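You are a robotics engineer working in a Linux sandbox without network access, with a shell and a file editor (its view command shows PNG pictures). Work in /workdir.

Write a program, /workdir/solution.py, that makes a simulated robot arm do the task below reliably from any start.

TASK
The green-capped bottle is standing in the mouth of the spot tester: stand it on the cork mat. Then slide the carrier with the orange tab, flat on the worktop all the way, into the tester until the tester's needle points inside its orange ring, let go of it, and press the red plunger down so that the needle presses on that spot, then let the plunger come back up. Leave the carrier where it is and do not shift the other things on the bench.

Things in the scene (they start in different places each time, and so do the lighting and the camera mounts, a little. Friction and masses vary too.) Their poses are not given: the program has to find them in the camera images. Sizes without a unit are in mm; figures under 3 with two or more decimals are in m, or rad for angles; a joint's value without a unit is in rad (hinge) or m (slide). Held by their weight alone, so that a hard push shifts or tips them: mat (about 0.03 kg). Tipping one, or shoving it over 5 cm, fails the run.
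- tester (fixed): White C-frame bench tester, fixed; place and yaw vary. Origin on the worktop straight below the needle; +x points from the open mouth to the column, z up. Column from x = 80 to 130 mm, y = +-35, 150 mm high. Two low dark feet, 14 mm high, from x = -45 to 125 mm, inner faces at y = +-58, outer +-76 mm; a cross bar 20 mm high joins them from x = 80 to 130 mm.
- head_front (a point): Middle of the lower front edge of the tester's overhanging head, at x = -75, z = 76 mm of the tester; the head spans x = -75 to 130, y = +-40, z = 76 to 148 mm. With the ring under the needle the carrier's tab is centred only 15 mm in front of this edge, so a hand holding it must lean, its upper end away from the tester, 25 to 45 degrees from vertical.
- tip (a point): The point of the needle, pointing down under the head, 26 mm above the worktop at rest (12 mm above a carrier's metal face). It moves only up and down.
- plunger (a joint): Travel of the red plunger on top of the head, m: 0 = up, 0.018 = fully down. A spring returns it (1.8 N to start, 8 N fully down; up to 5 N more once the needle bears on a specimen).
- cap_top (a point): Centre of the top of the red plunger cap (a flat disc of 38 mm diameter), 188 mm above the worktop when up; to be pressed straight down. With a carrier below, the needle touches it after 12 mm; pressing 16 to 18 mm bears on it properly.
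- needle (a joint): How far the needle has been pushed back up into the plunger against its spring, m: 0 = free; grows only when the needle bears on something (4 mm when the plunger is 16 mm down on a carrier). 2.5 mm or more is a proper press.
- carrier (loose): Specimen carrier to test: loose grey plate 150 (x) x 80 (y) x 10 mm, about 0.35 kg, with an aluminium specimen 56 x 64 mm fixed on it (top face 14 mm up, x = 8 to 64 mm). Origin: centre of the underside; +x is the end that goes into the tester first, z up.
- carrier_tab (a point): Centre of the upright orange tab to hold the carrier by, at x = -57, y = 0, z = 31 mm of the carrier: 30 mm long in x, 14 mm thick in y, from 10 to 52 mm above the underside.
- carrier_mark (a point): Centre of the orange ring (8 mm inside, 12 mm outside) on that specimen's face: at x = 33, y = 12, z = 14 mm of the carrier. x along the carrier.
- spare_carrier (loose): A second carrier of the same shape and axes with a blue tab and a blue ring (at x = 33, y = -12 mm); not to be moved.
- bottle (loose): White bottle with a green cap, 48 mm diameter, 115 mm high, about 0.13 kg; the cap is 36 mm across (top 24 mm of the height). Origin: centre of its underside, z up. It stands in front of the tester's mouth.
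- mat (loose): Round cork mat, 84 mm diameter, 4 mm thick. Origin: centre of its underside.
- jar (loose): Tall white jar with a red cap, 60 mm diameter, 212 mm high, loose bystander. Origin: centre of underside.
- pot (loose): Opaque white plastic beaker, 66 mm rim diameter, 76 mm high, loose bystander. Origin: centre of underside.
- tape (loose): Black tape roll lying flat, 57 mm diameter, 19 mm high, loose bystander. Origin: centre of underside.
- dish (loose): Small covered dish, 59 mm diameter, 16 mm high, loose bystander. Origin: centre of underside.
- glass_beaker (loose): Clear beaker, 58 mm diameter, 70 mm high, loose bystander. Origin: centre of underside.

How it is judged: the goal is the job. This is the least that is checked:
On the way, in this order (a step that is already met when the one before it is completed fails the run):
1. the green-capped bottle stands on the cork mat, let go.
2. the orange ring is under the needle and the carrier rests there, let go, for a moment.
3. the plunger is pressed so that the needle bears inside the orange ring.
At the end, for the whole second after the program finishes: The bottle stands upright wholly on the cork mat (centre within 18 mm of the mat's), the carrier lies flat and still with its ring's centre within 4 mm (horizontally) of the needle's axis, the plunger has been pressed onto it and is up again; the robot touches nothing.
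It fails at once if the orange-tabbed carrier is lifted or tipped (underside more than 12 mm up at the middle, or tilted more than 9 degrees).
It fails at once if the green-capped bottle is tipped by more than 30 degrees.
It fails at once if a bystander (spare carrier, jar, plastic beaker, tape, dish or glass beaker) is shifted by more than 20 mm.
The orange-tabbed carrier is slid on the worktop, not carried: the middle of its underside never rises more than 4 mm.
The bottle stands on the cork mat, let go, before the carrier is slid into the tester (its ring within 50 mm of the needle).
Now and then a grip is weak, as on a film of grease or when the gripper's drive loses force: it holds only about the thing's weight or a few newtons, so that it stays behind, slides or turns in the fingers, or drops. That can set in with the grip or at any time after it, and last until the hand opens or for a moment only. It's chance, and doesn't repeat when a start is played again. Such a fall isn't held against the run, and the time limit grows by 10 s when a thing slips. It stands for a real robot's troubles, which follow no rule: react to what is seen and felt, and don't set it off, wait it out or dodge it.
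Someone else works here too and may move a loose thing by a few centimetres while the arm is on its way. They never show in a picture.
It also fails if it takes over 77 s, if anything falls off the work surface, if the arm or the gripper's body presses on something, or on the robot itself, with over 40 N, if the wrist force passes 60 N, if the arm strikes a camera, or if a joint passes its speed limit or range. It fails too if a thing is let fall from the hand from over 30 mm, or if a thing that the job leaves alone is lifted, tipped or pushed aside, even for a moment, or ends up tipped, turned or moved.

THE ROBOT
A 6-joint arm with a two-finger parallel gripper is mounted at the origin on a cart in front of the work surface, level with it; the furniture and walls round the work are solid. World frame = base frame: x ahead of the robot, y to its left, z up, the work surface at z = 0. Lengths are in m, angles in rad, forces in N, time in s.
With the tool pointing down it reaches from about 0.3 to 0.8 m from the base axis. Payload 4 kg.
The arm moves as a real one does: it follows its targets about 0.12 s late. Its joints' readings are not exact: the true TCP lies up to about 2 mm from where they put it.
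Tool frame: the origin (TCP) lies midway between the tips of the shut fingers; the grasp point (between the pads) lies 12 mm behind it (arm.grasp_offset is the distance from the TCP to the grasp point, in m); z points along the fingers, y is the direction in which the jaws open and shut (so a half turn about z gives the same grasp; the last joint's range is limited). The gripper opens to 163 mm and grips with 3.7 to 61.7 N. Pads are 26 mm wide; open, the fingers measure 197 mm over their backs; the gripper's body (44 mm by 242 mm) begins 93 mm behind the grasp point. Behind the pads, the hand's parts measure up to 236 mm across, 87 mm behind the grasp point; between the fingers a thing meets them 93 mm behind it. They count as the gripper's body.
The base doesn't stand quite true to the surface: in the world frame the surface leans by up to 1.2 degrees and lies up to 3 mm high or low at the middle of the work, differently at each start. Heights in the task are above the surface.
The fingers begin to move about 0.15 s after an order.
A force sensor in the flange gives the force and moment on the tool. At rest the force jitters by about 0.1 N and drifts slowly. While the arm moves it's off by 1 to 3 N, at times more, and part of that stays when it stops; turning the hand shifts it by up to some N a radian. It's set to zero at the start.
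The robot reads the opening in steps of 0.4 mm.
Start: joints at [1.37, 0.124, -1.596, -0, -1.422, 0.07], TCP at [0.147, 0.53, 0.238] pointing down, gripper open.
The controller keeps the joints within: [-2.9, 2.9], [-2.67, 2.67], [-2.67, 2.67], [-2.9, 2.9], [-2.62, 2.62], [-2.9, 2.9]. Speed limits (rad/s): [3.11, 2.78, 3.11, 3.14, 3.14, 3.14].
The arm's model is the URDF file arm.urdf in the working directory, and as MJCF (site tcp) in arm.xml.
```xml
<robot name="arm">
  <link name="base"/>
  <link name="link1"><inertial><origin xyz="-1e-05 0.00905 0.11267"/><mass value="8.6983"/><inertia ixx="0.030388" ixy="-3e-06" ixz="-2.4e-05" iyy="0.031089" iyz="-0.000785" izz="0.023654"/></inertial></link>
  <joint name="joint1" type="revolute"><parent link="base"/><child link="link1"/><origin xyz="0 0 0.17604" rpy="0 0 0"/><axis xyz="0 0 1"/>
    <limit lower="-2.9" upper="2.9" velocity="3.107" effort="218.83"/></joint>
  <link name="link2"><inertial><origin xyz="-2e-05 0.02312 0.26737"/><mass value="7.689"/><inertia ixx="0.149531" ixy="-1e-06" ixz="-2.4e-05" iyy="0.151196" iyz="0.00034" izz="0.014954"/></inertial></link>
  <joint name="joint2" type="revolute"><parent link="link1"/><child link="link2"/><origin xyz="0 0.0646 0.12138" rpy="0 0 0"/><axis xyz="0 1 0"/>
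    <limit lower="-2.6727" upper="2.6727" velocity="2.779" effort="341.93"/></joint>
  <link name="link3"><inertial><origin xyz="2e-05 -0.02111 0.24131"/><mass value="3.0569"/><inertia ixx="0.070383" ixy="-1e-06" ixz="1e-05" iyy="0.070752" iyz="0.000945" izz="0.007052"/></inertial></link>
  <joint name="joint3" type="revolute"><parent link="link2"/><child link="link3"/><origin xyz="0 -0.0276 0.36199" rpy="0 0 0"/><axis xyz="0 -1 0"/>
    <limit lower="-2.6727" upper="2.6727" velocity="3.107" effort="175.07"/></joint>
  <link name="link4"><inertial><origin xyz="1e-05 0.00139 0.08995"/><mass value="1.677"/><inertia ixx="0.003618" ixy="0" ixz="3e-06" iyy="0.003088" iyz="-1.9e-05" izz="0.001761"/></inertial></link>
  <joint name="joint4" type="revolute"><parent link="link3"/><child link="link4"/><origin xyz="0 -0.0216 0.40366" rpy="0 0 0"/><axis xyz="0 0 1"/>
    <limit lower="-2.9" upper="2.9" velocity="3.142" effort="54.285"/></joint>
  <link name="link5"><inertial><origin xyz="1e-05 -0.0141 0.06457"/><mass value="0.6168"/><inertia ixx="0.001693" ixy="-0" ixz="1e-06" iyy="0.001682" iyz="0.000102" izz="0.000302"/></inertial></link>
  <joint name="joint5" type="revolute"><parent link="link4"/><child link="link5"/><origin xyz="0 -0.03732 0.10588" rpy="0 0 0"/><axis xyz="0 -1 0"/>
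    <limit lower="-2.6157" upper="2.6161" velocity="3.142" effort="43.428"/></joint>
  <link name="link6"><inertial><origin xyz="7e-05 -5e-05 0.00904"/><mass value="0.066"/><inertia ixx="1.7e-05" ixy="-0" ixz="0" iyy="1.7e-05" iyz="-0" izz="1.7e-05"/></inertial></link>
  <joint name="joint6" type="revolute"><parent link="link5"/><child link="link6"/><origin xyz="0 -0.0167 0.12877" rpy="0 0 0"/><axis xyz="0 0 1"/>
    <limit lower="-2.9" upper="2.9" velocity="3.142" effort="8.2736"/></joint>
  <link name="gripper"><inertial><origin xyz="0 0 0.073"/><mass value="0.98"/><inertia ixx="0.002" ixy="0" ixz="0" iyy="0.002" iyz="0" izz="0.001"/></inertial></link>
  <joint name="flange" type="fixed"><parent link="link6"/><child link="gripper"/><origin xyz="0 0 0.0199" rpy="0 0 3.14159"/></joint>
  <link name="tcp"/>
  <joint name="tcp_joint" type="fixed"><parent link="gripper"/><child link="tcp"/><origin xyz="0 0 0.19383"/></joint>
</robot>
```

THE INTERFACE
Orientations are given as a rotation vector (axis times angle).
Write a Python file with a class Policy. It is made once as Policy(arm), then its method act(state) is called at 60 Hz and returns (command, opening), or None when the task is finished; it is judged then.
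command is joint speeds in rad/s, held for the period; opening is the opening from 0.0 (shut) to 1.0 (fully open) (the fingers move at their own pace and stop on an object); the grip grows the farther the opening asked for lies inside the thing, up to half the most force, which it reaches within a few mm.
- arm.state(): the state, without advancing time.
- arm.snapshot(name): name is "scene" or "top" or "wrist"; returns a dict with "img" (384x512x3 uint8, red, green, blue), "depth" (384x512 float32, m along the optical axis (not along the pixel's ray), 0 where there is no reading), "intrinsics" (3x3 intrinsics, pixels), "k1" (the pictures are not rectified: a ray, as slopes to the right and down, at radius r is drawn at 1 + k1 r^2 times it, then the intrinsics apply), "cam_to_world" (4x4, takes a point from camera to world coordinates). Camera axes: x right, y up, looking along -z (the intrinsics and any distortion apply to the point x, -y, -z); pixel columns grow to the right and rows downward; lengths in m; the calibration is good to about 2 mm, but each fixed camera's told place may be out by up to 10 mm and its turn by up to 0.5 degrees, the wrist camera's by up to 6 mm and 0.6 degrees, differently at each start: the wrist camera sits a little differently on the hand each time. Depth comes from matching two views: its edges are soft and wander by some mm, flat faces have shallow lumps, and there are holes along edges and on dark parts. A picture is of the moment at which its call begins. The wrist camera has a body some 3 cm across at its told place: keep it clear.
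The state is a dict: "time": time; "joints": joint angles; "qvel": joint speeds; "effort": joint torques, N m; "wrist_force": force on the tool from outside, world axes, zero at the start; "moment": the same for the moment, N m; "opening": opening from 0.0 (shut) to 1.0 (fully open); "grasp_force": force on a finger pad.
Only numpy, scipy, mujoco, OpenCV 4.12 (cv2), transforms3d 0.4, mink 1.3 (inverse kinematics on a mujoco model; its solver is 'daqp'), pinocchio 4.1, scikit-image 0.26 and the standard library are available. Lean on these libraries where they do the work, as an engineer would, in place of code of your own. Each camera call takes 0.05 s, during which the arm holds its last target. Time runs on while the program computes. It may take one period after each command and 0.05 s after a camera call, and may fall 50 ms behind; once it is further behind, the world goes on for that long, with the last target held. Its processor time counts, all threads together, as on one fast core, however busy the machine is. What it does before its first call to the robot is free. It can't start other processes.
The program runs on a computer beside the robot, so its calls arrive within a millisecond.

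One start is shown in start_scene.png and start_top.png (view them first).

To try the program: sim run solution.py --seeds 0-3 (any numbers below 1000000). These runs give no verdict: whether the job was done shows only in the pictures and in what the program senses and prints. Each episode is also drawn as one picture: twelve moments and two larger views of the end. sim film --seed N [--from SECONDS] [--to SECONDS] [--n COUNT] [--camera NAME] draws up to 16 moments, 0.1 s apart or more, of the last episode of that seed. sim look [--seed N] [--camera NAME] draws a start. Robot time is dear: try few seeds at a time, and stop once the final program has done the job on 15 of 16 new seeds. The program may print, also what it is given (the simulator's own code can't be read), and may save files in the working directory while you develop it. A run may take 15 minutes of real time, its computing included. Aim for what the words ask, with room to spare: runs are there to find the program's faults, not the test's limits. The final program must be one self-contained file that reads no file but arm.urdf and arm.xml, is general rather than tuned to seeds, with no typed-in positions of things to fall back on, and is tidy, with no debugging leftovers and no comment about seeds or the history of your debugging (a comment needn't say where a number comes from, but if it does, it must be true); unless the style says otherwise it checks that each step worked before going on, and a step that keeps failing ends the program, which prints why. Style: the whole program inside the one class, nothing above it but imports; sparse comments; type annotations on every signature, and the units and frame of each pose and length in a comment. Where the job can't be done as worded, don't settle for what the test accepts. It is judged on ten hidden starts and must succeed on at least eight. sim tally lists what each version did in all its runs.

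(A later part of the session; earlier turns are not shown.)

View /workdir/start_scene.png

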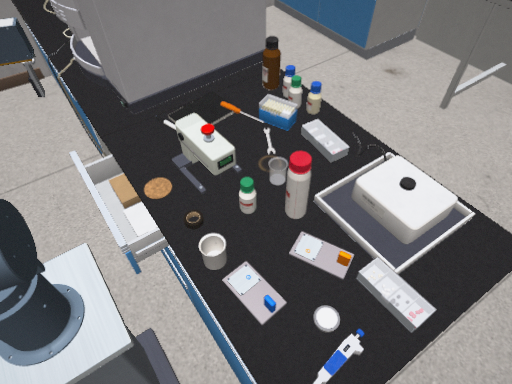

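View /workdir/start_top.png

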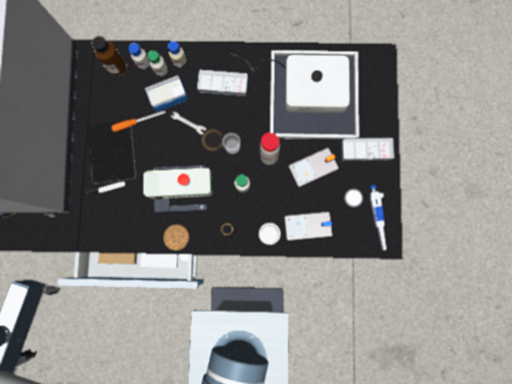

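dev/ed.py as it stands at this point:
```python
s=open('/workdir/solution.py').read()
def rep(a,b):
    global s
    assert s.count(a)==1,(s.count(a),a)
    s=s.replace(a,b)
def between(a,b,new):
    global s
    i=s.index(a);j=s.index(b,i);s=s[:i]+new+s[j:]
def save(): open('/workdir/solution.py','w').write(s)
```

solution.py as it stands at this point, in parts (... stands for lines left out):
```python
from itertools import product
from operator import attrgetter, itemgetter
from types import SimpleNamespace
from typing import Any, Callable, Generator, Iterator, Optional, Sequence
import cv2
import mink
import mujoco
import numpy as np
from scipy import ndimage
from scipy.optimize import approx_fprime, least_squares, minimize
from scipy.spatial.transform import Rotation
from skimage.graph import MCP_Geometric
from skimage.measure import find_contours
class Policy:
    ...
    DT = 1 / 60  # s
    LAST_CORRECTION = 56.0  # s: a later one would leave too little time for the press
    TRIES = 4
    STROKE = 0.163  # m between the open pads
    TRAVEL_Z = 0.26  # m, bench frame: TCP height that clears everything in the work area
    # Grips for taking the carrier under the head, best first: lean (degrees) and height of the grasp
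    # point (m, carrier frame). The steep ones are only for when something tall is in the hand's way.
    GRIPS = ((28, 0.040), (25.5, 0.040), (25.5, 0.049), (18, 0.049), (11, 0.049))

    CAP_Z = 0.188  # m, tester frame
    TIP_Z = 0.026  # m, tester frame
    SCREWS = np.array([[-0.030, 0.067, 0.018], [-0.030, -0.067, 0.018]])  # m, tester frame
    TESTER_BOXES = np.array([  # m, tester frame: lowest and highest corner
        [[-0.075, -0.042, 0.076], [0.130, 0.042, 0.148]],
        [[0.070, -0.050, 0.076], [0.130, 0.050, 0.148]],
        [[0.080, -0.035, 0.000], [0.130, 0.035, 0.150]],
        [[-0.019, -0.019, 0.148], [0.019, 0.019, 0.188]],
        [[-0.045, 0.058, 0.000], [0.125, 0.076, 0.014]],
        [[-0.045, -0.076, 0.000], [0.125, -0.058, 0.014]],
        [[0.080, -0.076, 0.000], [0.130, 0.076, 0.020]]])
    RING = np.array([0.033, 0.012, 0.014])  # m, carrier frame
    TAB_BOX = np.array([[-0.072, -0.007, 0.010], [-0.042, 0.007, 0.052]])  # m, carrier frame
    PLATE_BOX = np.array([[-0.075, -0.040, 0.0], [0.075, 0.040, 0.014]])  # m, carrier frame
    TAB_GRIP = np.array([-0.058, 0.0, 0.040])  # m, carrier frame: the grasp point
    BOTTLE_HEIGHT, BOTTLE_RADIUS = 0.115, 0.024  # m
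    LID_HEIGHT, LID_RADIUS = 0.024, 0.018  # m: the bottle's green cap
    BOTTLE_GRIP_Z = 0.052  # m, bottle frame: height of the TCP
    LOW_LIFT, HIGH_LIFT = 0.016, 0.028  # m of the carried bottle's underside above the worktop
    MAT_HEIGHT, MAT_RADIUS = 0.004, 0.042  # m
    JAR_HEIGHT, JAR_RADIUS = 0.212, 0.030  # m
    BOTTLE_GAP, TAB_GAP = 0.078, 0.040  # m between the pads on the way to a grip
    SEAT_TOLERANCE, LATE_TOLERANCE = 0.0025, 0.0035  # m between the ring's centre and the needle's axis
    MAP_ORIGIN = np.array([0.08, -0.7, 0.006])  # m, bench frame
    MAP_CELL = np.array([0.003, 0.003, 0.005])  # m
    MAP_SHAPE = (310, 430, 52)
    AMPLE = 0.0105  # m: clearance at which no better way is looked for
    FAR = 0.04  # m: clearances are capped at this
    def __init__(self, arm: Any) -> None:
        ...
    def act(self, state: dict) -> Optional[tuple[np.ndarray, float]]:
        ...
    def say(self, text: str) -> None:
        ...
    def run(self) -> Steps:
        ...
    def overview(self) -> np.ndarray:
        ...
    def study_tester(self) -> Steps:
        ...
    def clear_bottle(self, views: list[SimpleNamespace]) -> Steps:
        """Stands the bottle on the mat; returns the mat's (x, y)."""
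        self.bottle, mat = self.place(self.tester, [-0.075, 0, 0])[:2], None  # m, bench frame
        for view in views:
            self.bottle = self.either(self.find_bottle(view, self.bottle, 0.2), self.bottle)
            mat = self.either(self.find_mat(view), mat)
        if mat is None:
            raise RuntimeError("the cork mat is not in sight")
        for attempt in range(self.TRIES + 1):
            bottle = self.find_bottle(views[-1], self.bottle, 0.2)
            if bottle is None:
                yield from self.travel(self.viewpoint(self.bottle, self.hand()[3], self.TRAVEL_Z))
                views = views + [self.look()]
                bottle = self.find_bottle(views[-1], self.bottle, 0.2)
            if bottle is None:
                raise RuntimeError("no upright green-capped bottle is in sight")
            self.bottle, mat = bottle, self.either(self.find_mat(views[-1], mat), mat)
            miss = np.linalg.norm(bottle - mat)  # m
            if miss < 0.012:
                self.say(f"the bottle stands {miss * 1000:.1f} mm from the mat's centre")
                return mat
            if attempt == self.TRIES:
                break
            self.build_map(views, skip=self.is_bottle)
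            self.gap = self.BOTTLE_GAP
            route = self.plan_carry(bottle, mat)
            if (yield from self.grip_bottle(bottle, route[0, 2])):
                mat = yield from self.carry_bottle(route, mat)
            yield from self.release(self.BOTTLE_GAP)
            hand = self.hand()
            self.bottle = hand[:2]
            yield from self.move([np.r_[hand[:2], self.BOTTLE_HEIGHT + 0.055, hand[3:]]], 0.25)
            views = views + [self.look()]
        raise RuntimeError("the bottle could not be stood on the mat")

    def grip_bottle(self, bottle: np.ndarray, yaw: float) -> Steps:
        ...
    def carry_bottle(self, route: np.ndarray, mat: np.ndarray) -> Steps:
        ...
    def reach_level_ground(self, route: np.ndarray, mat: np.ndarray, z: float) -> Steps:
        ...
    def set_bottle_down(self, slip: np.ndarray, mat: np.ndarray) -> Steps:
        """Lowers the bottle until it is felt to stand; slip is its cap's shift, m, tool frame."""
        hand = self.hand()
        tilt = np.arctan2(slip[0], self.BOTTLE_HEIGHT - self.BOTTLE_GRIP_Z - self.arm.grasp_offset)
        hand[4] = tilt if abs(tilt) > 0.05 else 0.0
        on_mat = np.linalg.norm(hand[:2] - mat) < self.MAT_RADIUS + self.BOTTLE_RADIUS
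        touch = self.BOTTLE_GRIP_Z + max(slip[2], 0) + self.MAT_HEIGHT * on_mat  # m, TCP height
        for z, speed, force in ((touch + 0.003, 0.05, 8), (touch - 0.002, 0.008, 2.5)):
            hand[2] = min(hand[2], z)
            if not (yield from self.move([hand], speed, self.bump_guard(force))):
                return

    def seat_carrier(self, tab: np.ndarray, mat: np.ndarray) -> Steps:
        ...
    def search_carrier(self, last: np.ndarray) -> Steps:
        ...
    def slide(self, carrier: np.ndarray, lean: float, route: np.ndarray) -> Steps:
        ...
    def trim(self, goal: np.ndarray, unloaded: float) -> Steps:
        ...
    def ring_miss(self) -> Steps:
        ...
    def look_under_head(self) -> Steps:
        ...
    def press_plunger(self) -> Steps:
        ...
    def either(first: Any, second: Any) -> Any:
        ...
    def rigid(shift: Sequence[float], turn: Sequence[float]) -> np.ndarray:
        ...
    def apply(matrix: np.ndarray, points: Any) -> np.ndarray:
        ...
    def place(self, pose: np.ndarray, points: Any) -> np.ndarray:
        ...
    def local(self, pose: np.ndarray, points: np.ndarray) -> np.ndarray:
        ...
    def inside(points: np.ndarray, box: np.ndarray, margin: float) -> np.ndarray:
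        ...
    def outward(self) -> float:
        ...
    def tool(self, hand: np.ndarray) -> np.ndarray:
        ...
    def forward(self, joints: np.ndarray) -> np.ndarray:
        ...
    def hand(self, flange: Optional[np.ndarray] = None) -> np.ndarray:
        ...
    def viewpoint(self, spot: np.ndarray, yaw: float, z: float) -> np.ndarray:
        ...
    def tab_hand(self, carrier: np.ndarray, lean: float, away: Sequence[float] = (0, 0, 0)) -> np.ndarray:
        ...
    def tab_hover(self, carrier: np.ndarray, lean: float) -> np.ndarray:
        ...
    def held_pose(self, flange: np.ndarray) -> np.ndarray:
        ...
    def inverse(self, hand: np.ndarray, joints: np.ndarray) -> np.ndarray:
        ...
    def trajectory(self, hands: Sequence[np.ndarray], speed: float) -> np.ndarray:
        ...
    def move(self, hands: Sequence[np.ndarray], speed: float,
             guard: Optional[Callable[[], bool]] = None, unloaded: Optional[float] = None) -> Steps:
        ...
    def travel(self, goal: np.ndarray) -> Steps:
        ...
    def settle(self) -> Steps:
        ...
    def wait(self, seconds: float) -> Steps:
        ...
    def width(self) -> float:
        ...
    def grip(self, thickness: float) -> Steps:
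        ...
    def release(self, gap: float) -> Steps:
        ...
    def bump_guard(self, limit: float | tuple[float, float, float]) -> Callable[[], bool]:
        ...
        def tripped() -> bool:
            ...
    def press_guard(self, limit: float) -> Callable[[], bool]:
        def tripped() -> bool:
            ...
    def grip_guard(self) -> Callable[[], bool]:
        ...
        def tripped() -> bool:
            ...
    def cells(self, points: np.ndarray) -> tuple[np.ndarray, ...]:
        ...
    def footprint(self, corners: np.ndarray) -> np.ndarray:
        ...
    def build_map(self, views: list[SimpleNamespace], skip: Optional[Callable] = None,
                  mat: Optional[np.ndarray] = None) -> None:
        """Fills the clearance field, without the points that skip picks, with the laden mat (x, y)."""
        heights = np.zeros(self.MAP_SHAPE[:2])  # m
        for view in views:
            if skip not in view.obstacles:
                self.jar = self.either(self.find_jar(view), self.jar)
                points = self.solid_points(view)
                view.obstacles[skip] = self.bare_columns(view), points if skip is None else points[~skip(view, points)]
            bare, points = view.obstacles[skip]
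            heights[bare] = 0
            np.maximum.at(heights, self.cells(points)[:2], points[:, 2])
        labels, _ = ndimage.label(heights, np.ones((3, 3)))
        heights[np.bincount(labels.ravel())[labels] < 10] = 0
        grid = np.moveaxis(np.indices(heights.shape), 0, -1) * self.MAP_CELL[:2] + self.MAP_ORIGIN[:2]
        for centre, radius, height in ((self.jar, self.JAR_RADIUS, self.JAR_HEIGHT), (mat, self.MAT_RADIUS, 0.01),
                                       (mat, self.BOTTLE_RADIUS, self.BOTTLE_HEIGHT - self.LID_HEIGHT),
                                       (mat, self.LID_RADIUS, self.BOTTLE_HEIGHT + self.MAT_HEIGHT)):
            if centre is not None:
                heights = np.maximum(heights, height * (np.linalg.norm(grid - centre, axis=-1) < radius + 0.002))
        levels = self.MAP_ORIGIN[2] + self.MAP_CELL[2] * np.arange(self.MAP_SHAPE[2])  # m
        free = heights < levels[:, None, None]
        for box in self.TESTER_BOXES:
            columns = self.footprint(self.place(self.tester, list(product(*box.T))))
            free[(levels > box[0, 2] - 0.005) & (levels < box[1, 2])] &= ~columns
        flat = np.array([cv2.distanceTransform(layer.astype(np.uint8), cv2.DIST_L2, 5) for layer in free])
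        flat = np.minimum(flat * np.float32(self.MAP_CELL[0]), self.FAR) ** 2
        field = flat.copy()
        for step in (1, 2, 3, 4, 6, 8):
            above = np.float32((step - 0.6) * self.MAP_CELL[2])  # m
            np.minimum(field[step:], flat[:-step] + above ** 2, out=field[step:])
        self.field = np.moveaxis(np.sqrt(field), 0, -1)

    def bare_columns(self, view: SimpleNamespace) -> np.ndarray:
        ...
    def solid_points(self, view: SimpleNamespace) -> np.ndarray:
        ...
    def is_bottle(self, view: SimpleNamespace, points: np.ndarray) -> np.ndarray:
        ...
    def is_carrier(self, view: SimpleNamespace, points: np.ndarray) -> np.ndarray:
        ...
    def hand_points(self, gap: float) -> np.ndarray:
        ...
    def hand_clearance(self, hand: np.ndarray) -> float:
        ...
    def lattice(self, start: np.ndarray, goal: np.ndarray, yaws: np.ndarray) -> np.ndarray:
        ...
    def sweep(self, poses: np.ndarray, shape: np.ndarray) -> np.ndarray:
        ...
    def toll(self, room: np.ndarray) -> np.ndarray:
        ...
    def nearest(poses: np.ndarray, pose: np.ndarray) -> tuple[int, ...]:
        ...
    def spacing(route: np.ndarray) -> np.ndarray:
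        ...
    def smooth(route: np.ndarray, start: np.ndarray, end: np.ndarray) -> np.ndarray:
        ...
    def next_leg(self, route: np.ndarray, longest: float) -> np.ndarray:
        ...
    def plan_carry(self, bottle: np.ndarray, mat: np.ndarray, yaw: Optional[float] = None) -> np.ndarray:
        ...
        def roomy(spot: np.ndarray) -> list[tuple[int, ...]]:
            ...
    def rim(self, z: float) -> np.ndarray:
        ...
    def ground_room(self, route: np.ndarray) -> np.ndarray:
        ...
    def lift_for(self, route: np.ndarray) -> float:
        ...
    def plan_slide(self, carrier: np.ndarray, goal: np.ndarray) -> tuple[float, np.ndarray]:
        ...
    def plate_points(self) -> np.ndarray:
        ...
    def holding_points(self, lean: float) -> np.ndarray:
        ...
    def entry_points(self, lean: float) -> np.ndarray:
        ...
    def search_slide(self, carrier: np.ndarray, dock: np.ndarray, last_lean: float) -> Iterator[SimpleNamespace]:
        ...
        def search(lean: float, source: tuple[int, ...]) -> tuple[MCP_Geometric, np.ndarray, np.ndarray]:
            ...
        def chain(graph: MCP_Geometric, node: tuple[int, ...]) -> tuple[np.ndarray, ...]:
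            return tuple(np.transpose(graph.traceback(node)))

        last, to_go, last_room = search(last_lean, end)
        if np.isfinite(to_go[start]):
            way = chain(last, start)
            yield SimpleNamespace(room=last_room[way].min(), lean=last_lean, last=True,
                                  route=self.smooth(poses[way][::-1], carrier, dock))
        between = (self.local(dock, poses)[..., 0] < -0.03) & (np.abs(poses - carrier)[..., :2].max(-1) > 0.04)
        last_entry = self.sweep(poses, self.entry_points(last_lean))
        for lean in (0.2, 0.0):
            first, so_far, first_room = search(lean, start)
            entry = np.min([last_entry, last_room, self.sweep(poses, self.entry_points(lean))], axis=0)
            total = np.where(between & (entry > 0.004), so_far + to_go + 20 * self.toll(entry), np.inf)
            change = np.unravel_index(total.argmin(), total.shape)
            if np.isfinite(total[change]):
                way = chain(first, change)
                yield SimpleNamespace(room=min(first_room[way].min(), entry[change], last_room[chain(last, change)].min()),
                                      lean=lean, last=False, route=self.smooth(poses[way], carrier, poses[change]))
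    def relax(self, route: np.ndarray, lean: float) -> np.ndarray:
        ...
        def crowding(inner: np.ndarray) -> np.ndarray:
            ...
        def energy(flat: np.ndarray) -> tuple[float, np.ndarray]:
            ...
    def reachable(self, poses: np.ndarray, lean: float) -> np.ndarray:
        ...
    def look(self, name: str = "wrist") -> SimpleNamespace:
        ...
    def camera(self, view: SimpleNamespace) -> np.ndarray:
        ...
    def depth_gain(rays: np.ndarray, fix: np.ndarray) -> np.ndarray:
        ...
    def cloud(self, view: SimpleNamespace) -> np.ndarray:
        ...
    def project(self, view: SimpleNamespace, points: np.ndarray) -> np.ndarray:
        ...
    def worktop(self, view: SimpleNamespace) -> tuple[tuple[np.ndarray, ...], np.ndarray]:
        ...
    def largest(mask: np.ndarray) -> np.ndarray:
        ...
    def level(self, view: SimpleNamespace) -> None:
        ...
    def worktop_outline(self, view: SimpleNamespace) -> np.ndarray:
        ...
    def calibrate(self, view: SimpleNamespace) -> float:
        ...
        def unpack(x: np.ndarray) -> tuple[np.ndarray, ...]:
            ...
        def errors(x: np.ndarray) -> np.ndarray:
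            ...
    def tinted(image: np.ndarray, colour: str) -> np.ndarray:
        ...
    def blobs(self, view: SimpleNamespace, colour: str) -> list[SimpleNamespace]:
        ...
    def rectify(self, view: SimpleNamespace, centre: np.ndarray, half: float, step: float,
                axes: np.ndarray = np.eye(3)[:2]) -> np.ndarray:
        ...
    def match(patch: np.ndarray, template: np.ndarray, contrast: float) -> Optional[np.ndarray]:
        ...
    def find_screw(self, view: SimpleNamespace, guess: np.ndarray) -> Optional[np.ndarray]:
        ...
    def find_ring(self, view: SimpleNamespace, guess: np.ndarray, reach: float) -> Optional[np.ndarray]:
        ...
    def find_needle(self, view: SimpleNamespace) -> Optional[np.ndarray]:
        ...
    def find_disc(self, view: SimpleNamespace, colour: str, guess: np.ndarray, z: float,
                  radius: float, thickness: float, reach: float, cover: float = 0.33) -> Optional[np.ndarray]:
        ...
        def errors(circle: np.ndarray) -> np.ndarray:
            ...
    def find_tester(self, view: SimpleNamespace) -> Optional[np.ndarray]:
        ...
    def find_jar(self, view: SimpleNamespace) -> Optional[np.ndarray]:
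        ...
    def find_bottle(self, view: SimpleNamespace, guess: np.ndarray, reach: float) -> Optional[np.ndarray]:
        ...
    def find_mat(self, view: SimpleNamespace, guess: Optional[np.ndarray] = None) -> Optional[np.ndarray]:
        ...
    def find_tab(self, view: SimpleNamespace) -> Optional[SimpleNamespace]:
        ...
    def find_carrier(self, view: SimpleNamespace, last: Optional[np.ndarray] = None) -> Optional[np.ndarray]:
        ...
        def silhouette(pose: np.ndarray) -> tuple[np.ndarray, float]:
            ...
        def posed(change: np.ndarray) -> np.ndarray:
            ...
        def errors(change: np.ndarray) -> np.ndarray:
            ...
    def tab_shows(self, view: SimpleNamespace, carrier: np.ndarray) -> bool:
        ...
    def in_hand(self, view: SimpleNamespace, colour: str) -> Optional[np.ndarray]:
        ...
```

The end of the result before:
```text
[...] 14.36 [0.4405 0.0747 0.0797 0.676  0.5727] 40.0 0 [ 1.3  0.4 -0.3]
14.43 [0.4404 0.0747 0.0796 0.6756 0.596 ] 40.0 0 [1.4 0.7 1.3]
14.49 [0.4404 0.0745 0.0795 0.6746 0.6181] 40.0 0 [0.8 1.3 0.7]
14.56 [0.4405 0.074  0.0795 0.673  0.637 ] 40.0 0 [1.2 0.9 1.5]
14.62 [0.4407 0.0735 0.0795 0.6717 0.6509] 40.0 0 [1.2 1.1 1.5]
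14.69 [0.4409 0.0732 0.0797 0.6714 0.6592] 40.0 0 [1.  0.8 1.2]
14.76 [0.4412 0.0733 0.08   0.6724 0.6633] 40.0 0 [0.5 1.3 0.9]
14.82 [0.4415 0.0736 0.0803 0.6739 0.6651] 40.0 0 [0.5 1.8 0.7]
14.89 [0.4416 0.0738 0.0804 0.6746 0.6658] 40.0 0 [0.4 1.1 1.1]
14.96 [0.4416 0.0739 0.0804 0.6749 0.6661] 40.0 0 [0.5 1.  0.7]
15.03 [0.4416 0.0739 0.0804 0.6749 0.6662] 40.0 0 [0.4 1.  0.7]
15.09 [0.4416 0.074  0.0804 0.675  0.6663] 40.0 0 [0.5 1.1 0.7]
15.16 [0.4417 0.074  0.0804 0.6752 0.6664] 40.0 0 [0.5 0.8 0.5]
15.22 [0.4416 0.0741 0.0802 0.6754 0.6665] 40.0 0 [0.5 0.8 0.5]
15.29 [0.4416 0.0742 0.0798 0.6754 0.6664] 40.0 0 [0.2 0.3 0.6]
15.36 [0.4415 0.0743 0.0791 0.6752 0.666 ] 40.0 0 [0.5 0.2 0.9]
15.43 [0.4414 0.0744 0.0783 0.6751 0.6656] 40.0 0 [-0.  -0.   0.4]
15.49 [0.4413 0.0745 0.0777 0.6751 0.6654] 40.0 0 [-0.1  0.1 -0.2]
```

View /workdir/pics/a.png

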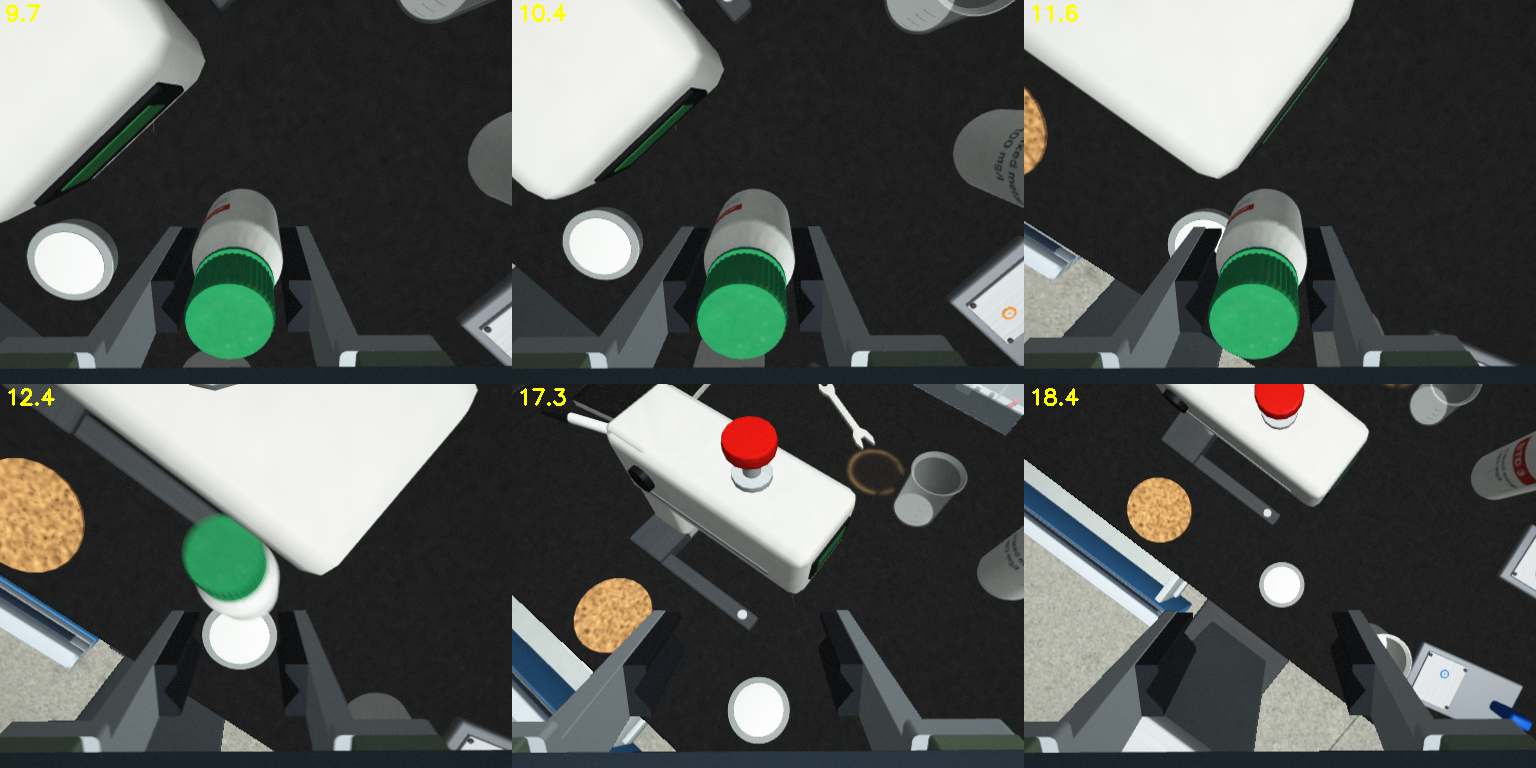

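```bash
cd /workdir; cat > dev/e9.py <<'E'
from ed import *
rep("""        hand = self.hand()
        tilt = np.arctan2(""","""        if self.state["grasp_force"] < 0.2 and self.width() < self.gap + 0.004:
            return
        hand = self.hand()
        tilt = np.arctan2(""")
rep("        hand[4] = tilt if abs(tilt) > 0.05 else 0.0\n","""        if 0.05 < abs(tilt) < 0.5 and self.hand_clearance(np.r_[hand[:2], self.BOTTLE_GRIP_Z, hand[3], tilt]) > 0.01:
            hand[4] = tilt
""")
rep('"""Lowers the bottle until it is felt to stand; slip is its cap\'s shift, m, tool frame."""','"""Lowers the bottle, if still held, until it stands; slip is its cap\'s shift, m, tool frame."""')
rep("""                yield SimpleNamespace(room=min(first_room[way].min(), entry[change], last_room[chain(last, change)].min()),
                                      lean=lean, last=False, route=self.smooth(poses[way], carrier, poses[change]))""",
"""                room = min(first_room[way].min(), entry[change], last_room[chain(last, change)].min())
                yield SimpleNamespace(room=room, lean=lean, last=False,
                                      route=self.smooth(poses[way], carrier, poses[change]))""")
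rep("0.018]])  # m, tester frame","0.018]])  # m, tester frame; measured in pictures")
rep("""            if mat""" if False else """        if mat is None:
            raise RuntimeError("the cork mat""","""        if mat is None:
            mat = self.either(self.find_mat(self.look("scene")), self.find_mat(self.look("top")))
        if mat is None:
            raise RuntimeError("the cork mat""")
save()
E
python dev/e9.py; awk 'length>120{print FILENAME": "FNR}' solution.py; wc -l solution.py; sed -n 1,400p solution.py
```

```text
1213 solution.py
from itertools import product
from operator import attrgetter, itemgetter
from types import SimpleNamespace
from typing import Any, Callable, Generator, Iterator, Optional, Sequence

import cv2
import mink
import mujoco
import numpy as np
from scipy import ndimage
from scipy.optimize import approx_fprime, least_squares, minimize
from scipy.spatial.transform import Rotation
from skimage.graph import MCP_Geometric
from skimage.measure import find_contours


class Policy:
    """Stands the bottle on the mat, slides the carrier under the needle, presses the plunger.

    Units are m, rad, N and s. Unless a comment says otherwise, places are in the bench frame:
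    the base frame tilted and raised so that z = 0 is the worktop. A "pose" is (x, y, yaw) of a
    thing on the worktop. A "hand" is (x, y, z, yaw, lean) of the TCP: yaw is the heading of the
    camera's side, and a positive lean takes the hand's upper end away from that heading.
    """

    Steps = Generator[np.ndarray, None, Any]  # yields joint speeds, rad/s

    DT = 1 / 60  # s
    LAST_CORRECTION = 56.0  # s: a later one would leave too little time for the press
    TRIES = 4
    STROKE = 0.163  # m between the open pads
    TRAVEL_Z = 0.26  # m, bench frame: TCP height that clears everything in the work area
    # Grips for taking the carrier under the head, best first: lean (degrees) and height of the grasp
    # point (m, carrier frame). The steep ones are only for when something tall is in the hand's way.
    GRIPS = ((28, 0.040), (25.5, 0.040), (25.5, 0.049), (18, 0.049), (11, 0.049))

    CAP_Z = 0.188  # m, tester frame
    TIP_Z = 0.026  # m, tester frame
    SCREWS = np.array([[-0.030, 0.067, 0.018], [-0.030, -0.067, 0.018]])  # m, tester frame; measured in pictures
    TESTER_BOXES = np.array([  # m, tester frame: lowest and highest corner
        [[-0.075, -0.042, 0.076], [0.130, 0.042, 0.148]],
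        [[0.070, -0.050, 0.076], [0.130, 0.050, 0.148]],
        [[0.080, -0.035, 0.000], [0.130, 0.035, 0.150]],
        [[-0.019, -0.019, 0.148], [0.019, 0.019, 0.188]],
        [[-0.045, 0.058, 0.000], [0.125, 0.076, 0.014]],
        [[-0.045, -0.076, 0.000], [0.125, -0.058, 0.014]],
        [[0.080, -0.076, 0.000], [0.130, 0.076, 0.020]]])
    RING = np.array([0.033, 0.012, 0.014])  # m, carrier frame
    TAB_BOX = np.array([[-0.072, -0.007, 0.010], [-0.042, 0.007, 0.052]])  # m, carrier frame
    PLATE_BOX = np.array([[-0.075, -0.040, 0.0], [0.075, 0.040, 0.014]])  # m, carrier frame
    TAB_GRIP = np.array([-0.058, 0.0, 0.040])  # m, carrier frame: the grasp point
    BOTTLE_HEIGHT, BOTTLE_RADIUS = 0.115, 0.024  # m
    LID_HEIGHT, LID_RADIUS = 0.024, 0.018  # m: the bottle's green cap
    BOTTLE_GRIP_Z = 0.052  # m, bottle frame: height of the TCP
    LOW_LIFT, HIGH_LIFT = 0.016, 0.028  # m of the carried bottle's underside above the worktop
    MAT_HEIGHT, MAT_RADIUS = 0.004, 0.042  # m
    JAR_HEIGHT, JAR_RADIUS = 0.212, 0.030  # m
    BOTTLE_GAP, TAB_GAP = 0.078, 0.040  # m between the pads on the way to a grip
    SEAT_TOLERANCE, LATE_TOLERANCE = 0.0025, 0.0035  # m between the ring's centre and the needle's axis

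    MAP_ORIGIN = np.array([0.08, -0.7, 0.006])  # m, bench frame
    MAP_CELL = np.array([0.003, 0.003, 0.005])  # m
    MAP_SHAPE = (310, 430, 52)
    AMPLE = 0.0105  # m: clearance at which no better way is looked for
    FAR = 0.04  # m: clearances are capped at this

    def __init__(self, arm: Any) -> None:
        cv2.setNumThreads(1)
        self.arm = arm
        self.model = mujoco.MjModel.from_xml_path("arm.xml")
        self.model.jnt_range[:] *= 0.99
        self.config = mink.Configuration(self.model)
        self.ik_task = mink.FrameTask("tcp", "site", position_cost=1.0, orientation_cost=0.3)
        self.ik_limits = [mink.ConfigurationLimit(self.model)]
        self.bench = np.eye(4)  # m, bench frame to base frame
        self.mount_fix = np.eye(4)  # m, true to told wrist camera frame
        self.depth_fix = np.zeros(4)
        self.calibration = np.zeros(13)  # the three above, as fitted
        self.rays: dict[str, np.ndarray] = {}
        self.sightings: list[SimpleNamespace] = []
        self.tester = np.zeros(3)  # pose
        self.bottle = np.zeros(2)  # m, bench frame: (x, y)
        self.carrier: Optional[np.ndarray] = None  # pose
        self.needle_view: Optional[SimpleNamespace] = None
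        self.jar: Optional[np.ndarray] = None  # m, bench frame: (x, y)
        self.pinch = self.TAB_GRIP.copy()  # m, carrier frame: the grasp point as the camera sees it
        self.rise = 0.0  # m that the sliding hand has yielded upwards
        self.outline = np.zeros((0, 2))  # m, bench frame: the worktop's edge
        self.field = np.zeros(self.MAP_SHAPE, np.float32)  # m from each map cell to an obstacle
        self.gap = self.STROKE  # m, asked for between the pads
        self.state = arm.state()
        self.target = np.array(self.state["joints"], float)  # rad
        self.steps = self.run()

    def act(self, state: dict) -> Optional[tuple[np.ndarray, float]]:
        self.state = state
        try:
            speeds = next(self.steps)
        except StopIteration:
            return None
        except RuntimeError as reason:
            self.say(f"giving up: {reason}")
            return None
        self.target = self.target + speeds * self.DT
        return speeds, self.gap / self.STROKE

    def say(self, text: str) -> None:
        print(f"[{self.state['time']:5.1f} s] {text}")

    # ---------------------------------------------------------------- the job

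    def run(self) -> Steps:
        tab = self.overview()  # m, bench frame
        views = yield from self.study_tester()
        mat = yield from self.clear_bottle(views)  # m, bench frame
        yield from self.seat_carrier(tab, mat)
        yield from self.press_plunger()
        self.say("done")

    def overview(self) -> np.ndarray:
        """Places tester and jar roughly with a fixed camera; returns the orange tab's rough (x, y)."""
        tester = tab = None
        for name in ("top", "scene") * 2:
            view = self.look(name)
            if tester is None or self.jar is None:
                tester, self.jar = self.either(self.find_tester(view), tester), self.find_jar(view)
                self.outline = self.worktop_outline(view)
            if tab is None:
                tab = self.find_tab(view)
            if tester is not None and tab is not None and self.jar is not None:
                break
        if tester is None or tab is None:
            raise RuntimeError("the fixed cameras do not show the tester and the orange tab")
        self.tester = tester
        return tab.top[:2]

    def study_tester(self) -> Steps:
        """Sees the tester from three sides, which also calibrates the wrist camera."""
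        above = self.place(self.tester, [-0.04, 0, 0])  # m, bench frame
        yield from self.travel(self.viewpoint(above, self.outward(), 0.30))
        first = self.look()
        tester = self.find_tester(first)
        if tester is None:
            raise RuntimeError("the wrist camera does not show the tester")
        rough, self.tester = self.tester, tester
        self.calibrate(first)
        if self.jar is not None:
            self.jar = self.jar + (self.tester - rough)[:2]
        self.build_map([first])
        self.needle_view = yield from self.look_under_head()
        self.calibrate(self.needle_view)
        self.gap = self.STROKE
        mouth = self.place(self.tester, [-0.11, 0, 0])  # m, bench frame
        yield from self.travel(self.viewpoint(mouth, self.tester[2], 0.29))
        last = self.look()
        misfit = self.calibrate(last)  # pixels
        if sum(len(sighting.ids) for sighting in self.sightings) < 5 or misfit > 1.5:
            raise RuntimeError("the views of the tester do not agree")
        return [first, last]

    def clear_bottle(self, views: list[SimpleNamespace]) -> Steps:
        """Stands the bottle on the mat; returns the mat's (x, y)."""
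        self.bottle, mat = self.place(self.tester, [-0.075, 0, 0])[:2], None  # m, bench frame
        for view in views:
            self.bottle = self.either(self.find_bottle(view, self.bottle, 0.2), self.bottle)
            mat = self.either(self.find_mat(view), mat)
        if mat is None:
            mat = self.either(self.find_mat(self.look("scene")), self.find_mat(self.look("top")))
        if mat is None:
            raise RuntimeError("the cork mat is not in sight")
        for attempt in range(self.TRIES + 1):
            bottle = self.find_bottle(views[-1], self.bottle, 0.2)
            if bottle is None:
                yield from self.travel(self.viewpoint(self.bottle, self.hand()[3], self.TRAVEL_Z))
                views = views + [self.look()]
                bottle = self.find_bottle(views[-1], self.bottle, 0.2)
            if bottle is None:
                raise RuntimeError("no upright green-capped bottle is in sight")
            self.bottle, mat = bottle, self.either(self.find_mat(views[-1], mat), mat)
            miss = np.linalg.norm(bottle - mat)  # m
            if miss < 0.012:
                self.say(f"the bottle stands {miss * 1000:.1f} mm from the mat's centre")
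                return mat
            if attempt == self.TRIES:
                break
            self.build_map(views, skip=self.is_bottle)
            self.gap = self.BOTTLE_GAP
            route = self.plan_carry(bottle, mat)
            if (yield from self.grip_bottle(bottle, route[0, 2])):
                mat = yield from self.carry_bottle(route, mat)
            yield from self.release(self.BOTTLE_GAP)
            hand = self.hand()
            self.bottle = hand[:2]
            yield from self.move([np.r_[hand[:2], self.BOTTLE_HEIGHT + 0.055, hand[3:]]], 0.25)
            views = views + [self.look()]
        raise RuntimeError("the bottle could not be stood on the mat")

    def grip_bottle(self, bottle: np.ndarray, yaw: float) -> Steps:
        """Grips the body of the bottle at (x, y); returns whether it is held."""
        yield from self.travel(np.r_[bottle, self.BOTTLE_HEIGHT + 0.025, yaw, 0])
        seen = self.find_bottle(self.look(), bottle, 0.008)
        if seen is None:
            return False
        down = [np.r_[seen, z, yaw, 0] for z in (self.BOTTLE_HEIGHT, self.BOTTLE_GRIP_Z)]
        if not (yield from self.move(down, 0.13, self.bump_guard(15))):
            return False
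        return (yield from self.grip(2 * self.BOTTLE_RADIUS))

    def carry_bottle(self, route: np.ndarray, mat: np.ndarray) -> Steps:
        """Carries the bottle along the poses and sets it down; returns the mat's latest (x, y)."""
        gripped = self.in_hand(self.look(), "green")  # m, tool frame
        if gripped is None:
            return mat
        lost = self.grip_guard()
        z = self.BOTTLE_GRIP_Z + self.lift_for(route)  # m, TCP height
        here = self.hand()[[0, 1, 3]]  # pose
        part, ahead = route[:0], route
        slip = np.zeros(3)  # m, tool frame
        for _ in range(20):
            held = yield from self.move([np.r_[p[:2], z, p[2], 0] for p in [here, *part]], 0.14, lost)
            view, here = self.look(), self.hand()[[0, 1, 3]]
            now = self.in_hand(view, "green")
            slip = slip if now is None else now - gripped
            mat = self.either(self.find_mat(view, mat), mat)
            if not held or now is None or np.linalg.norm(slip) > 0.004:
                self.say("the grip on the bottle failed: setting it down")
                if abs(self.width() - 2 * self.BOTTLE_RADIUS) < 0.004:
                    yield from self.reach_level_ground(route, mat, z + max(slip[2], 0))
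                    slip = self.either(self.in_hand(self.look(), "green"), gripped + slip) - gripped
                break
            if np.linalg.norm(mat - route[-1, :2]) > 0.005:
                route = ahead = self.plan_carry(here[:2], mat, here[2])
                z = max(z, self.BOTTLE_GRIP_Z + self.lift_for(route))
            if len(ahead) == 0:
                break
            # Short legs near the mat, so that a bottle that has slid down cannot shove it far.
            outside = np.sum(np.linalg.norm(ahead[:, :2] - mat, axis=1) > self.MAT_RADIUS + self.BOTTLE_RADIUS)
            part = self.next_leg(ahead[:outside], 0.08) if outside > 1 else self.next_leg(ahead, 0.04)
            ahead = ahead[len(part):]
        yield from self.set_bottle_down(slip, mat)
        return mat

    def reach_level_ground(self, route: np.ndarray, mat: np.ndarray, z: float) -> Steps:
        """Follows the poses at TCP height z to the nearest one where the bottle can stand."""
        here = self.hand()[[0, 1, 3]]  # pose
        now = np.linalg.norm(route - here, axis=1).argmin()
        off_mat = np.linalg.norm(route[:, :2] - mat, axis=1) - self.MAT_RADIUS  # m
        level = np.flatnonzero((self.ground_room(route) > 0.003) & (np.abs(off_mat) > self.BOTTLE_RADIUS))
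        if len(level) and now not in level:
            end = level[np.abs(level - now).argmin()]
            way = route[now:end + 1] if end > now else route[end:now + 1][::-1]
            yield from self.move([np.r_[p[:2], z, p[2], 0] for p in [here, *way]], 0.1, self.bump_guard(10))

    def set_bottle_down(self, slip: np.ndarray, mat: np.ndarray) -> Steps:
        """Lowers the bottle, if still held, until it stands; slip is its cap's shift, m, tool frame."""
        if self.state["grasp_force"] < 0.2 and self.width() < self.gap + 0.004:
            return
        hand = self.hand()
        tilt = np.arctan2(slip[0], self.BOTTLE_HEIGHT - self.BOTTLE_GRIP_Z - self.arm.grasp_offset)
        if 0.05 < abs(tilt) < 0.5 and self.hand_clearance(np.r_[hand[:2], self.BOTTLE_GRIP_Z, hand[3], tilt]) > 0.01:
            hand[4] = tilt
        on_mat = np.linalg.norm(hand[:2] - mat) < self.MAT_RADIUS + self.BOTTLE_RADIUS
        touch = self.BOTTLE_GRIP_Z + max(slip[2], 0) + self.MAT_HEIGHT * on_mat  # m, TCP height
        for z, speed, force in ((touch + 0.003, 0.05, 8), (touch - 0.002, 0.008, 2.5)):
            hand[2] = min(hand[2], z)
            if not (yield from self.move([hand], speed, self.bump_guard(force))):
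                return

    def seat_carrier(self, tab: np.ndarray, mat: np.ndarray) -> Steps:
        """Slides the carrier until its ring is seen under the needle; tab and mat are (x, y)."""
        self.gap = self.STROKE
        mouth = self.place(self.tester, [-0.075, 0, 0])[:2]  # m, bench frame
        views = []
        for share in (0.3, 0.8):
            yield from self.travel(self.viewpoint(mouth + share * (tab - mouth), self.tester[2], 0.28))
            views.append(self.look())
            self.calibrate(views[-1])
        carrier = yield from self.search_carrier(np.r_[tab, self.tester[2]])  # pose
        goal = np.r_[self.place(self.tester, -self.RING)[:2], self.tester[2]]  # pose
        miss = None  # m, bench frame: the ring less the needle, while that is known
        for _ in range(2 * self.TRIES):
            self.carrier = carrier
            self.build_map(views, skip=self.is_carrier, mat=mat)
            lean, route = self.plan_slide(carrier, goal)
            seating = np.allclose(route[-1], goal)
            self.gap = self.TAB_GAP
            yield from self.travel(self.tab_hover(carrier, lean))
            views.append(self.look())
            seen = self.find_carrier(views[-1], carrier)  # pose
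            if seen is None or self.spacing(np.array([carrier, seen]))[-1] > 0.005:
                self.say("the carrier is not where it was")
                carrier, miss = (yield from self.search_carrier(carrier)), None
                continue
            if miss is not None:
                route = np.array([seen - np.r_[miss, 0]])
            carrier, held = yield from self.slide(seen, lean, route)
            miss = (yield from self.ring_miss()) if held and seating else None
            if miss is not None:
                self.say(f"the ring is {np.linalg.norm(miss) * 1000:.1f} mm from the needle")
                late = self.state["time"] > self.LAST_CORRECTION
                if np.linalg.norm(miss) < (self.LATE_TOLERANCE if late else self.SEAT_TOLERANCE):
                    return
            elif not held:
                self.say("the carrier slipped or caught: taking a new grip")
                carrier = yield from self.search_carrier(carrier)
        raise RuntimeError("the ring could not be brought under the needle")

    def search_carrier(self, last: np.ndarray) -> Steps:
        """Returns the carrier's pose, seen from here or else from high above its last pose."""
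        carrier = self.find_carrier(self.look(), last)
        if carrier is None:
            yield from self.travel(self.viewpoint(self.place(last, [-0.07, 0, 0]), self.tester[2], self.TRAVEL_Z))
            yield from self.release(self.STROKE)
            carrier = self.find_carrier(self.look(), last)
        if carrier is None:
            raise RuntimeError("the orange-tabbed carrier is not in sight")
        return carrier

    def slide(self, carrier: np.ndarray, lean: float, route: np.ndarray) -> Steps:
        """Grips the tab, follows the poses, lets go; returns the new pose and whether all held."""
        self.pinch[0], self.rise = self.TAB_GRIP[0], -0.0005
        hand = self.tab_hand(carrier, lean)
        held = yield from self.move([hand], 0.09, self.bump_guard(15))
        unloaded = self.state["wrist_force"][2]
        held = held and (yield from self.grip(np.ptp(self.TAB_BOX[:, 1])))
        view = self.look()
        gripped = self.in_hand(view, "orange")  # m, tool frame
        held = held and gripped is not None
        level = self.tool(hand)[:2, :3]  # tool frame to bench (x, y)
        while held and len(route):
            carrier = self.held_pose(view.flange)
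            ring = self.find_ring(view, self.place(carrier, self.RING), 0.012)
            if ring is not None:
                self.pinch -= self.local(carrier, np.r_[ring, self.RING[2]]) - self.RING
            part = route if len(route) == 1 else self.next_leg(route[:-1], 0.16)
            route = route[len(part):]
            leg = [self.tab_hand(pose, lean) for pose in part]
            speed = 0.1 if min(map(self.hand_clearance, leg)) > 0.015 else 0.065  # m/s
            held = yield from self.move(leg, speed if len(route) else 0.03, self.grip_guard(), unloaded)
            if held and not len(route):
                held = yield from self.trim(leg[-1], unloaded)
            view = self.look()
            if held and self.tab_shows(view, part[-1]):
                now = self.in_hand(view, "orange")
                held = now is not None and np.linalg.norm(level @ (now - gripped)) < 0.003
        yield from self.release(self.TAB_GAP)
        carrier = self.held_pose(view.flange)
        yield from self.move([self.tab_hover(carrier, lean)], 0.15)
        return carrier, held

    def trim(self, goal: np.ndarray, unloaded: float) -> Steps:
        """Makes up what friction keeps the hand short of the goal; returns whether the grip held."""
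        aim = goal.copy()  # hand
        for _ in range(2):
            short = (goal - self.hand(self.forward(self.state["joints"]))) * [1, 1, 0, 1, 0]
            if np.linalg.norm(short[:2]) < 0.0006:
                break
            aim += 0.7 * short
            if not (yield from self.move([aim], 0.03, self.grip_guard(), unloaded)):
                return False
        return True

    def ring_miss(self) -> Steps:
        """Returns the ring's (x, y) less the needle's, or None if the ring is not near it."""
        view = yield from self.look_under_head()
        ring = self.find_ring(view, self.tester, 0.02)
        if ring is None:
            return None
        # The needle shows best against the bare worktop, as it did from here before the slide.
        # The screw on the near foot ties that picture to this one.
        needle = self.either(self.find_needle(self.needle_view), self.tester[:2])  # m, bench frame
        screws = self.place(self.tester, self.SCREWS)  # m, bench frame
        screw = screws[np.linalg.norm(screws - self.hand()[:3], axis=1).argmin()]
        before, now = self.find_screw(self.needle_view, screw), self.find_screw(view, screw)
        if before is not None and now is not None and np.linalg.norm(now - before) < 0.002:
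            needle = needle + now - before
        return ring - needle

    def look_under_head(self) -> Steps:
        """Takes the camera low beside the tester and returns its view of the needle."""
        options = []
        for gap, z, turn in product((0.11, 0.078), (0.072, 0.09), (0.0, 0.2, -0.2, 0.4)):  # m, m, rad
            self.gap, yaw = gap, self.outward() + turn
            hand = np.r_[self.place(np.r_[self.tester[:2], yaw], [0.085, 0, z]), yaw, -0.36]
            options.append((min(self.hand_clearance(hand), 0.02), gap, hand))
        room, self.gap, hand = max(options, key=itemgetter(0))
        if room < 0.006:
            raise RuntimeError("there is no room to look at the needle")
        yield from self.travel(hand)
        return self.look()

    def press_plunger(self) -> Steps:
        self.gap = 0.0
        cap = np.r_[self.tester[:2], self.CAP_Z, self.hand()[3], 0]  # hand
        up = np.array([0, 0, 1.0, 0, 0])
        for _ in range(self.TRIES):
            yield from self.travel(cap + 0.01 * up)
            yield from self.wait(0.15)
            rest = self.state["wrist_force"][2]
            for depth, speed in ((0.012, 0.03), (0.025, 0.007)):  # m, m/s
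```

```bash
cd /workdir; cat > dev/e10.py <<'E'
from ed import *
rep("from scipy.spatial.transform import Rotation\n","")
between("        for centre, radius, height in ((self.jar","        levels = ",'''        cylinders = [] if self.jar is None else [(self.jar, self.JAR_RADIUS, self.JAR_HEIGHT)]
        if mat is not None:
            cylinders += [(mat, self.MAT_RADIUS, 0.01),
                          (self.bottle, self.BOTTLE_RADIUS, self.BOTTLE_HEIGHT - self.LID_HEIGHT),
                          (self.bottle, self.LID_RADIUS, self.BOTTLE_HEIGHT + self.MAT_HEIGHT)]
        for centre, radius, height in cylinders:  # m, bench frame
            heights = np.maximum(heights, height * (np.linalg.norm(grid - centre, axis=-1) < radius + 0.002))
''')
save()
E
python dev/e10.py; rm -f data/r_*; sim run solution.py --seeds 100-107 | grep -v "printed"
```

```text
seed 100: ran (49.35 s, 1.68 s of it while the program computed)
  peaks (forces smoothed over 0.04 s; joint_speed as a share of its limit): {'wrist_N': 19.3, 'joint_speed': 0.63}
    [ 16.9 s] the bottle stands 1.0 mm from the mat's centre
    [ 41.3 s] the ring is 1.1 mm from the needle
    [ 46.9 s] pressed 15.9 mm with 18.8 N
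    [ 48.0 s] done
seed 101: ran (45.87 s, 1.3 s of it while the program computed)
  peaks (forces smoothed over 0.04 s; joint_speed as a share of its limit): {'wrist_N': 20.08, 'joint_speed': 0.63}
    [ 19.1 s] the bottle stands 1.1 mm from the mat's centre
    [ 37.8 s] the ring is 1.7 mm from the needle
    [ 43.4 s] pressed 16.0 mm with 19.7 N
    [ 44.5 s] done
seed 102: ran (41.08 s, 0.88 s of it while the program computed)
  peaks (forces smoothed over 0.04 s; joint_speed as a share of its limit): {'wrist_N': 19.97, 'joint_speed': 0.63}; upsets: ['mat was moved 26 mm at 3.1 s']
    [ 16.4 s] the bottle stands 1.1 mm from the mat's centre
    [ 33.1 s] the ring is 1.2 mm from the needle
    [ 38.6 s] pressed 15.4 mm with 18.0 N
    [ 39.7 s] done
seed 103: ran (42.66 s, 1.02 s of it while the program computed)
  peaks (forces smoothed over 0.04 s; joint_speed as a share of its limit): {'wrist_N': 20.33, 'joint_speed': 0.63}; upsets: ['mat was moved 18 mm at 3.1 s']
    [ 16.6 s] the bottle stands 7.1 mm from the mat's centre
    [ 34.4 s] the ring is 0.7 mm from the needle
    [ 40.2 s] pressed 16.2 mm with 19.8 N
    [ 41.3 s] done
seed 104: ran (43.43 s, 1.07 s of it while the program computed)
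  peaks (forces smoothed over 0.04 s; joint_speed as a share of its limit): {'wrist_N': 19.76, 'joint_speed': 0.63}
    [ 16.7 s] the bottle stands 0.9 mm from the mat's centre
    [ 35.3 s] the ring is 1.1 mm from the needle
    [ 41.0 s] pressed 15.8 mm with 19.1 N
    [ 42.1 s] done
seed 105: ran (42.6 s, 0.88 s of it while the program computed)
  peaks (forces smoothed over 0.04 s; joint_speed as a share of its limit): {'wrist_N': 19.76, 'joint_speed': 0.63}; upsets: ['mat was moved 29 mm at 3.2 s']
    [ 16.8 s] the bottle stands 1.2 mm from the mat's centre
    [ 34.4 s] the ring is 1.1 mm from the needle
    [ 40.1 s] pressed 15.9 mm with 19.1 N
    [ 41.2 s] done
seed 106: ran (40.58 s, 0.88 s of it while the program computed)
  peaks (forces smoothed over 0.04 s; joint_speed as a share of its limit): {'wrist_N': 20.12, 'joint_speed': 0.63}
    [ 15.7 s] the bottle stands 1.0 mm from the mat's centre
    [ 32.4 s] the ring is 1.1 mm from the needle
    [ 38.1 s] pressed 16.3 mm with 19.2 N
    [ 39.2 s] done
seed 107: ran (46.48 s, 1.35 s of it while the program computed)
  peaks (forces smoothed over 0.04 s; joint_speed as a share of its limit): {'wrist_N': 20.05, 'joint_speed': 0.63}
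    [ 19.7 s] the bottle stands 1.1 mm from the mat's centre
    [ 38.4 s] the ring is 0.9 mm from the needle
    [ 44.0 s] pressed 15.3 mm with 18.9 N
    [ 45.1 s] done
seed 100 drawn, picture: /workdir/pics/film_53_100.png
seed 101 drawn, picture: /workdir/pics/film_53_101.png
seed 102 drawn, picture: /workdir/pics/film_53_102.png
seed 103 drawn, picture: /workdir/pics/film_53_103.png
seed 104 drawn, picture: /workdir/pics/film_53_104.png
seed 105 drawn, picture: /workdir/pics/film_53_105.png
seed 106 drawn, picture: /workdir/pics/film_53_106.png
seed 107 drawn, picture: /workdir/pics/film_53_107.png
8 run
```

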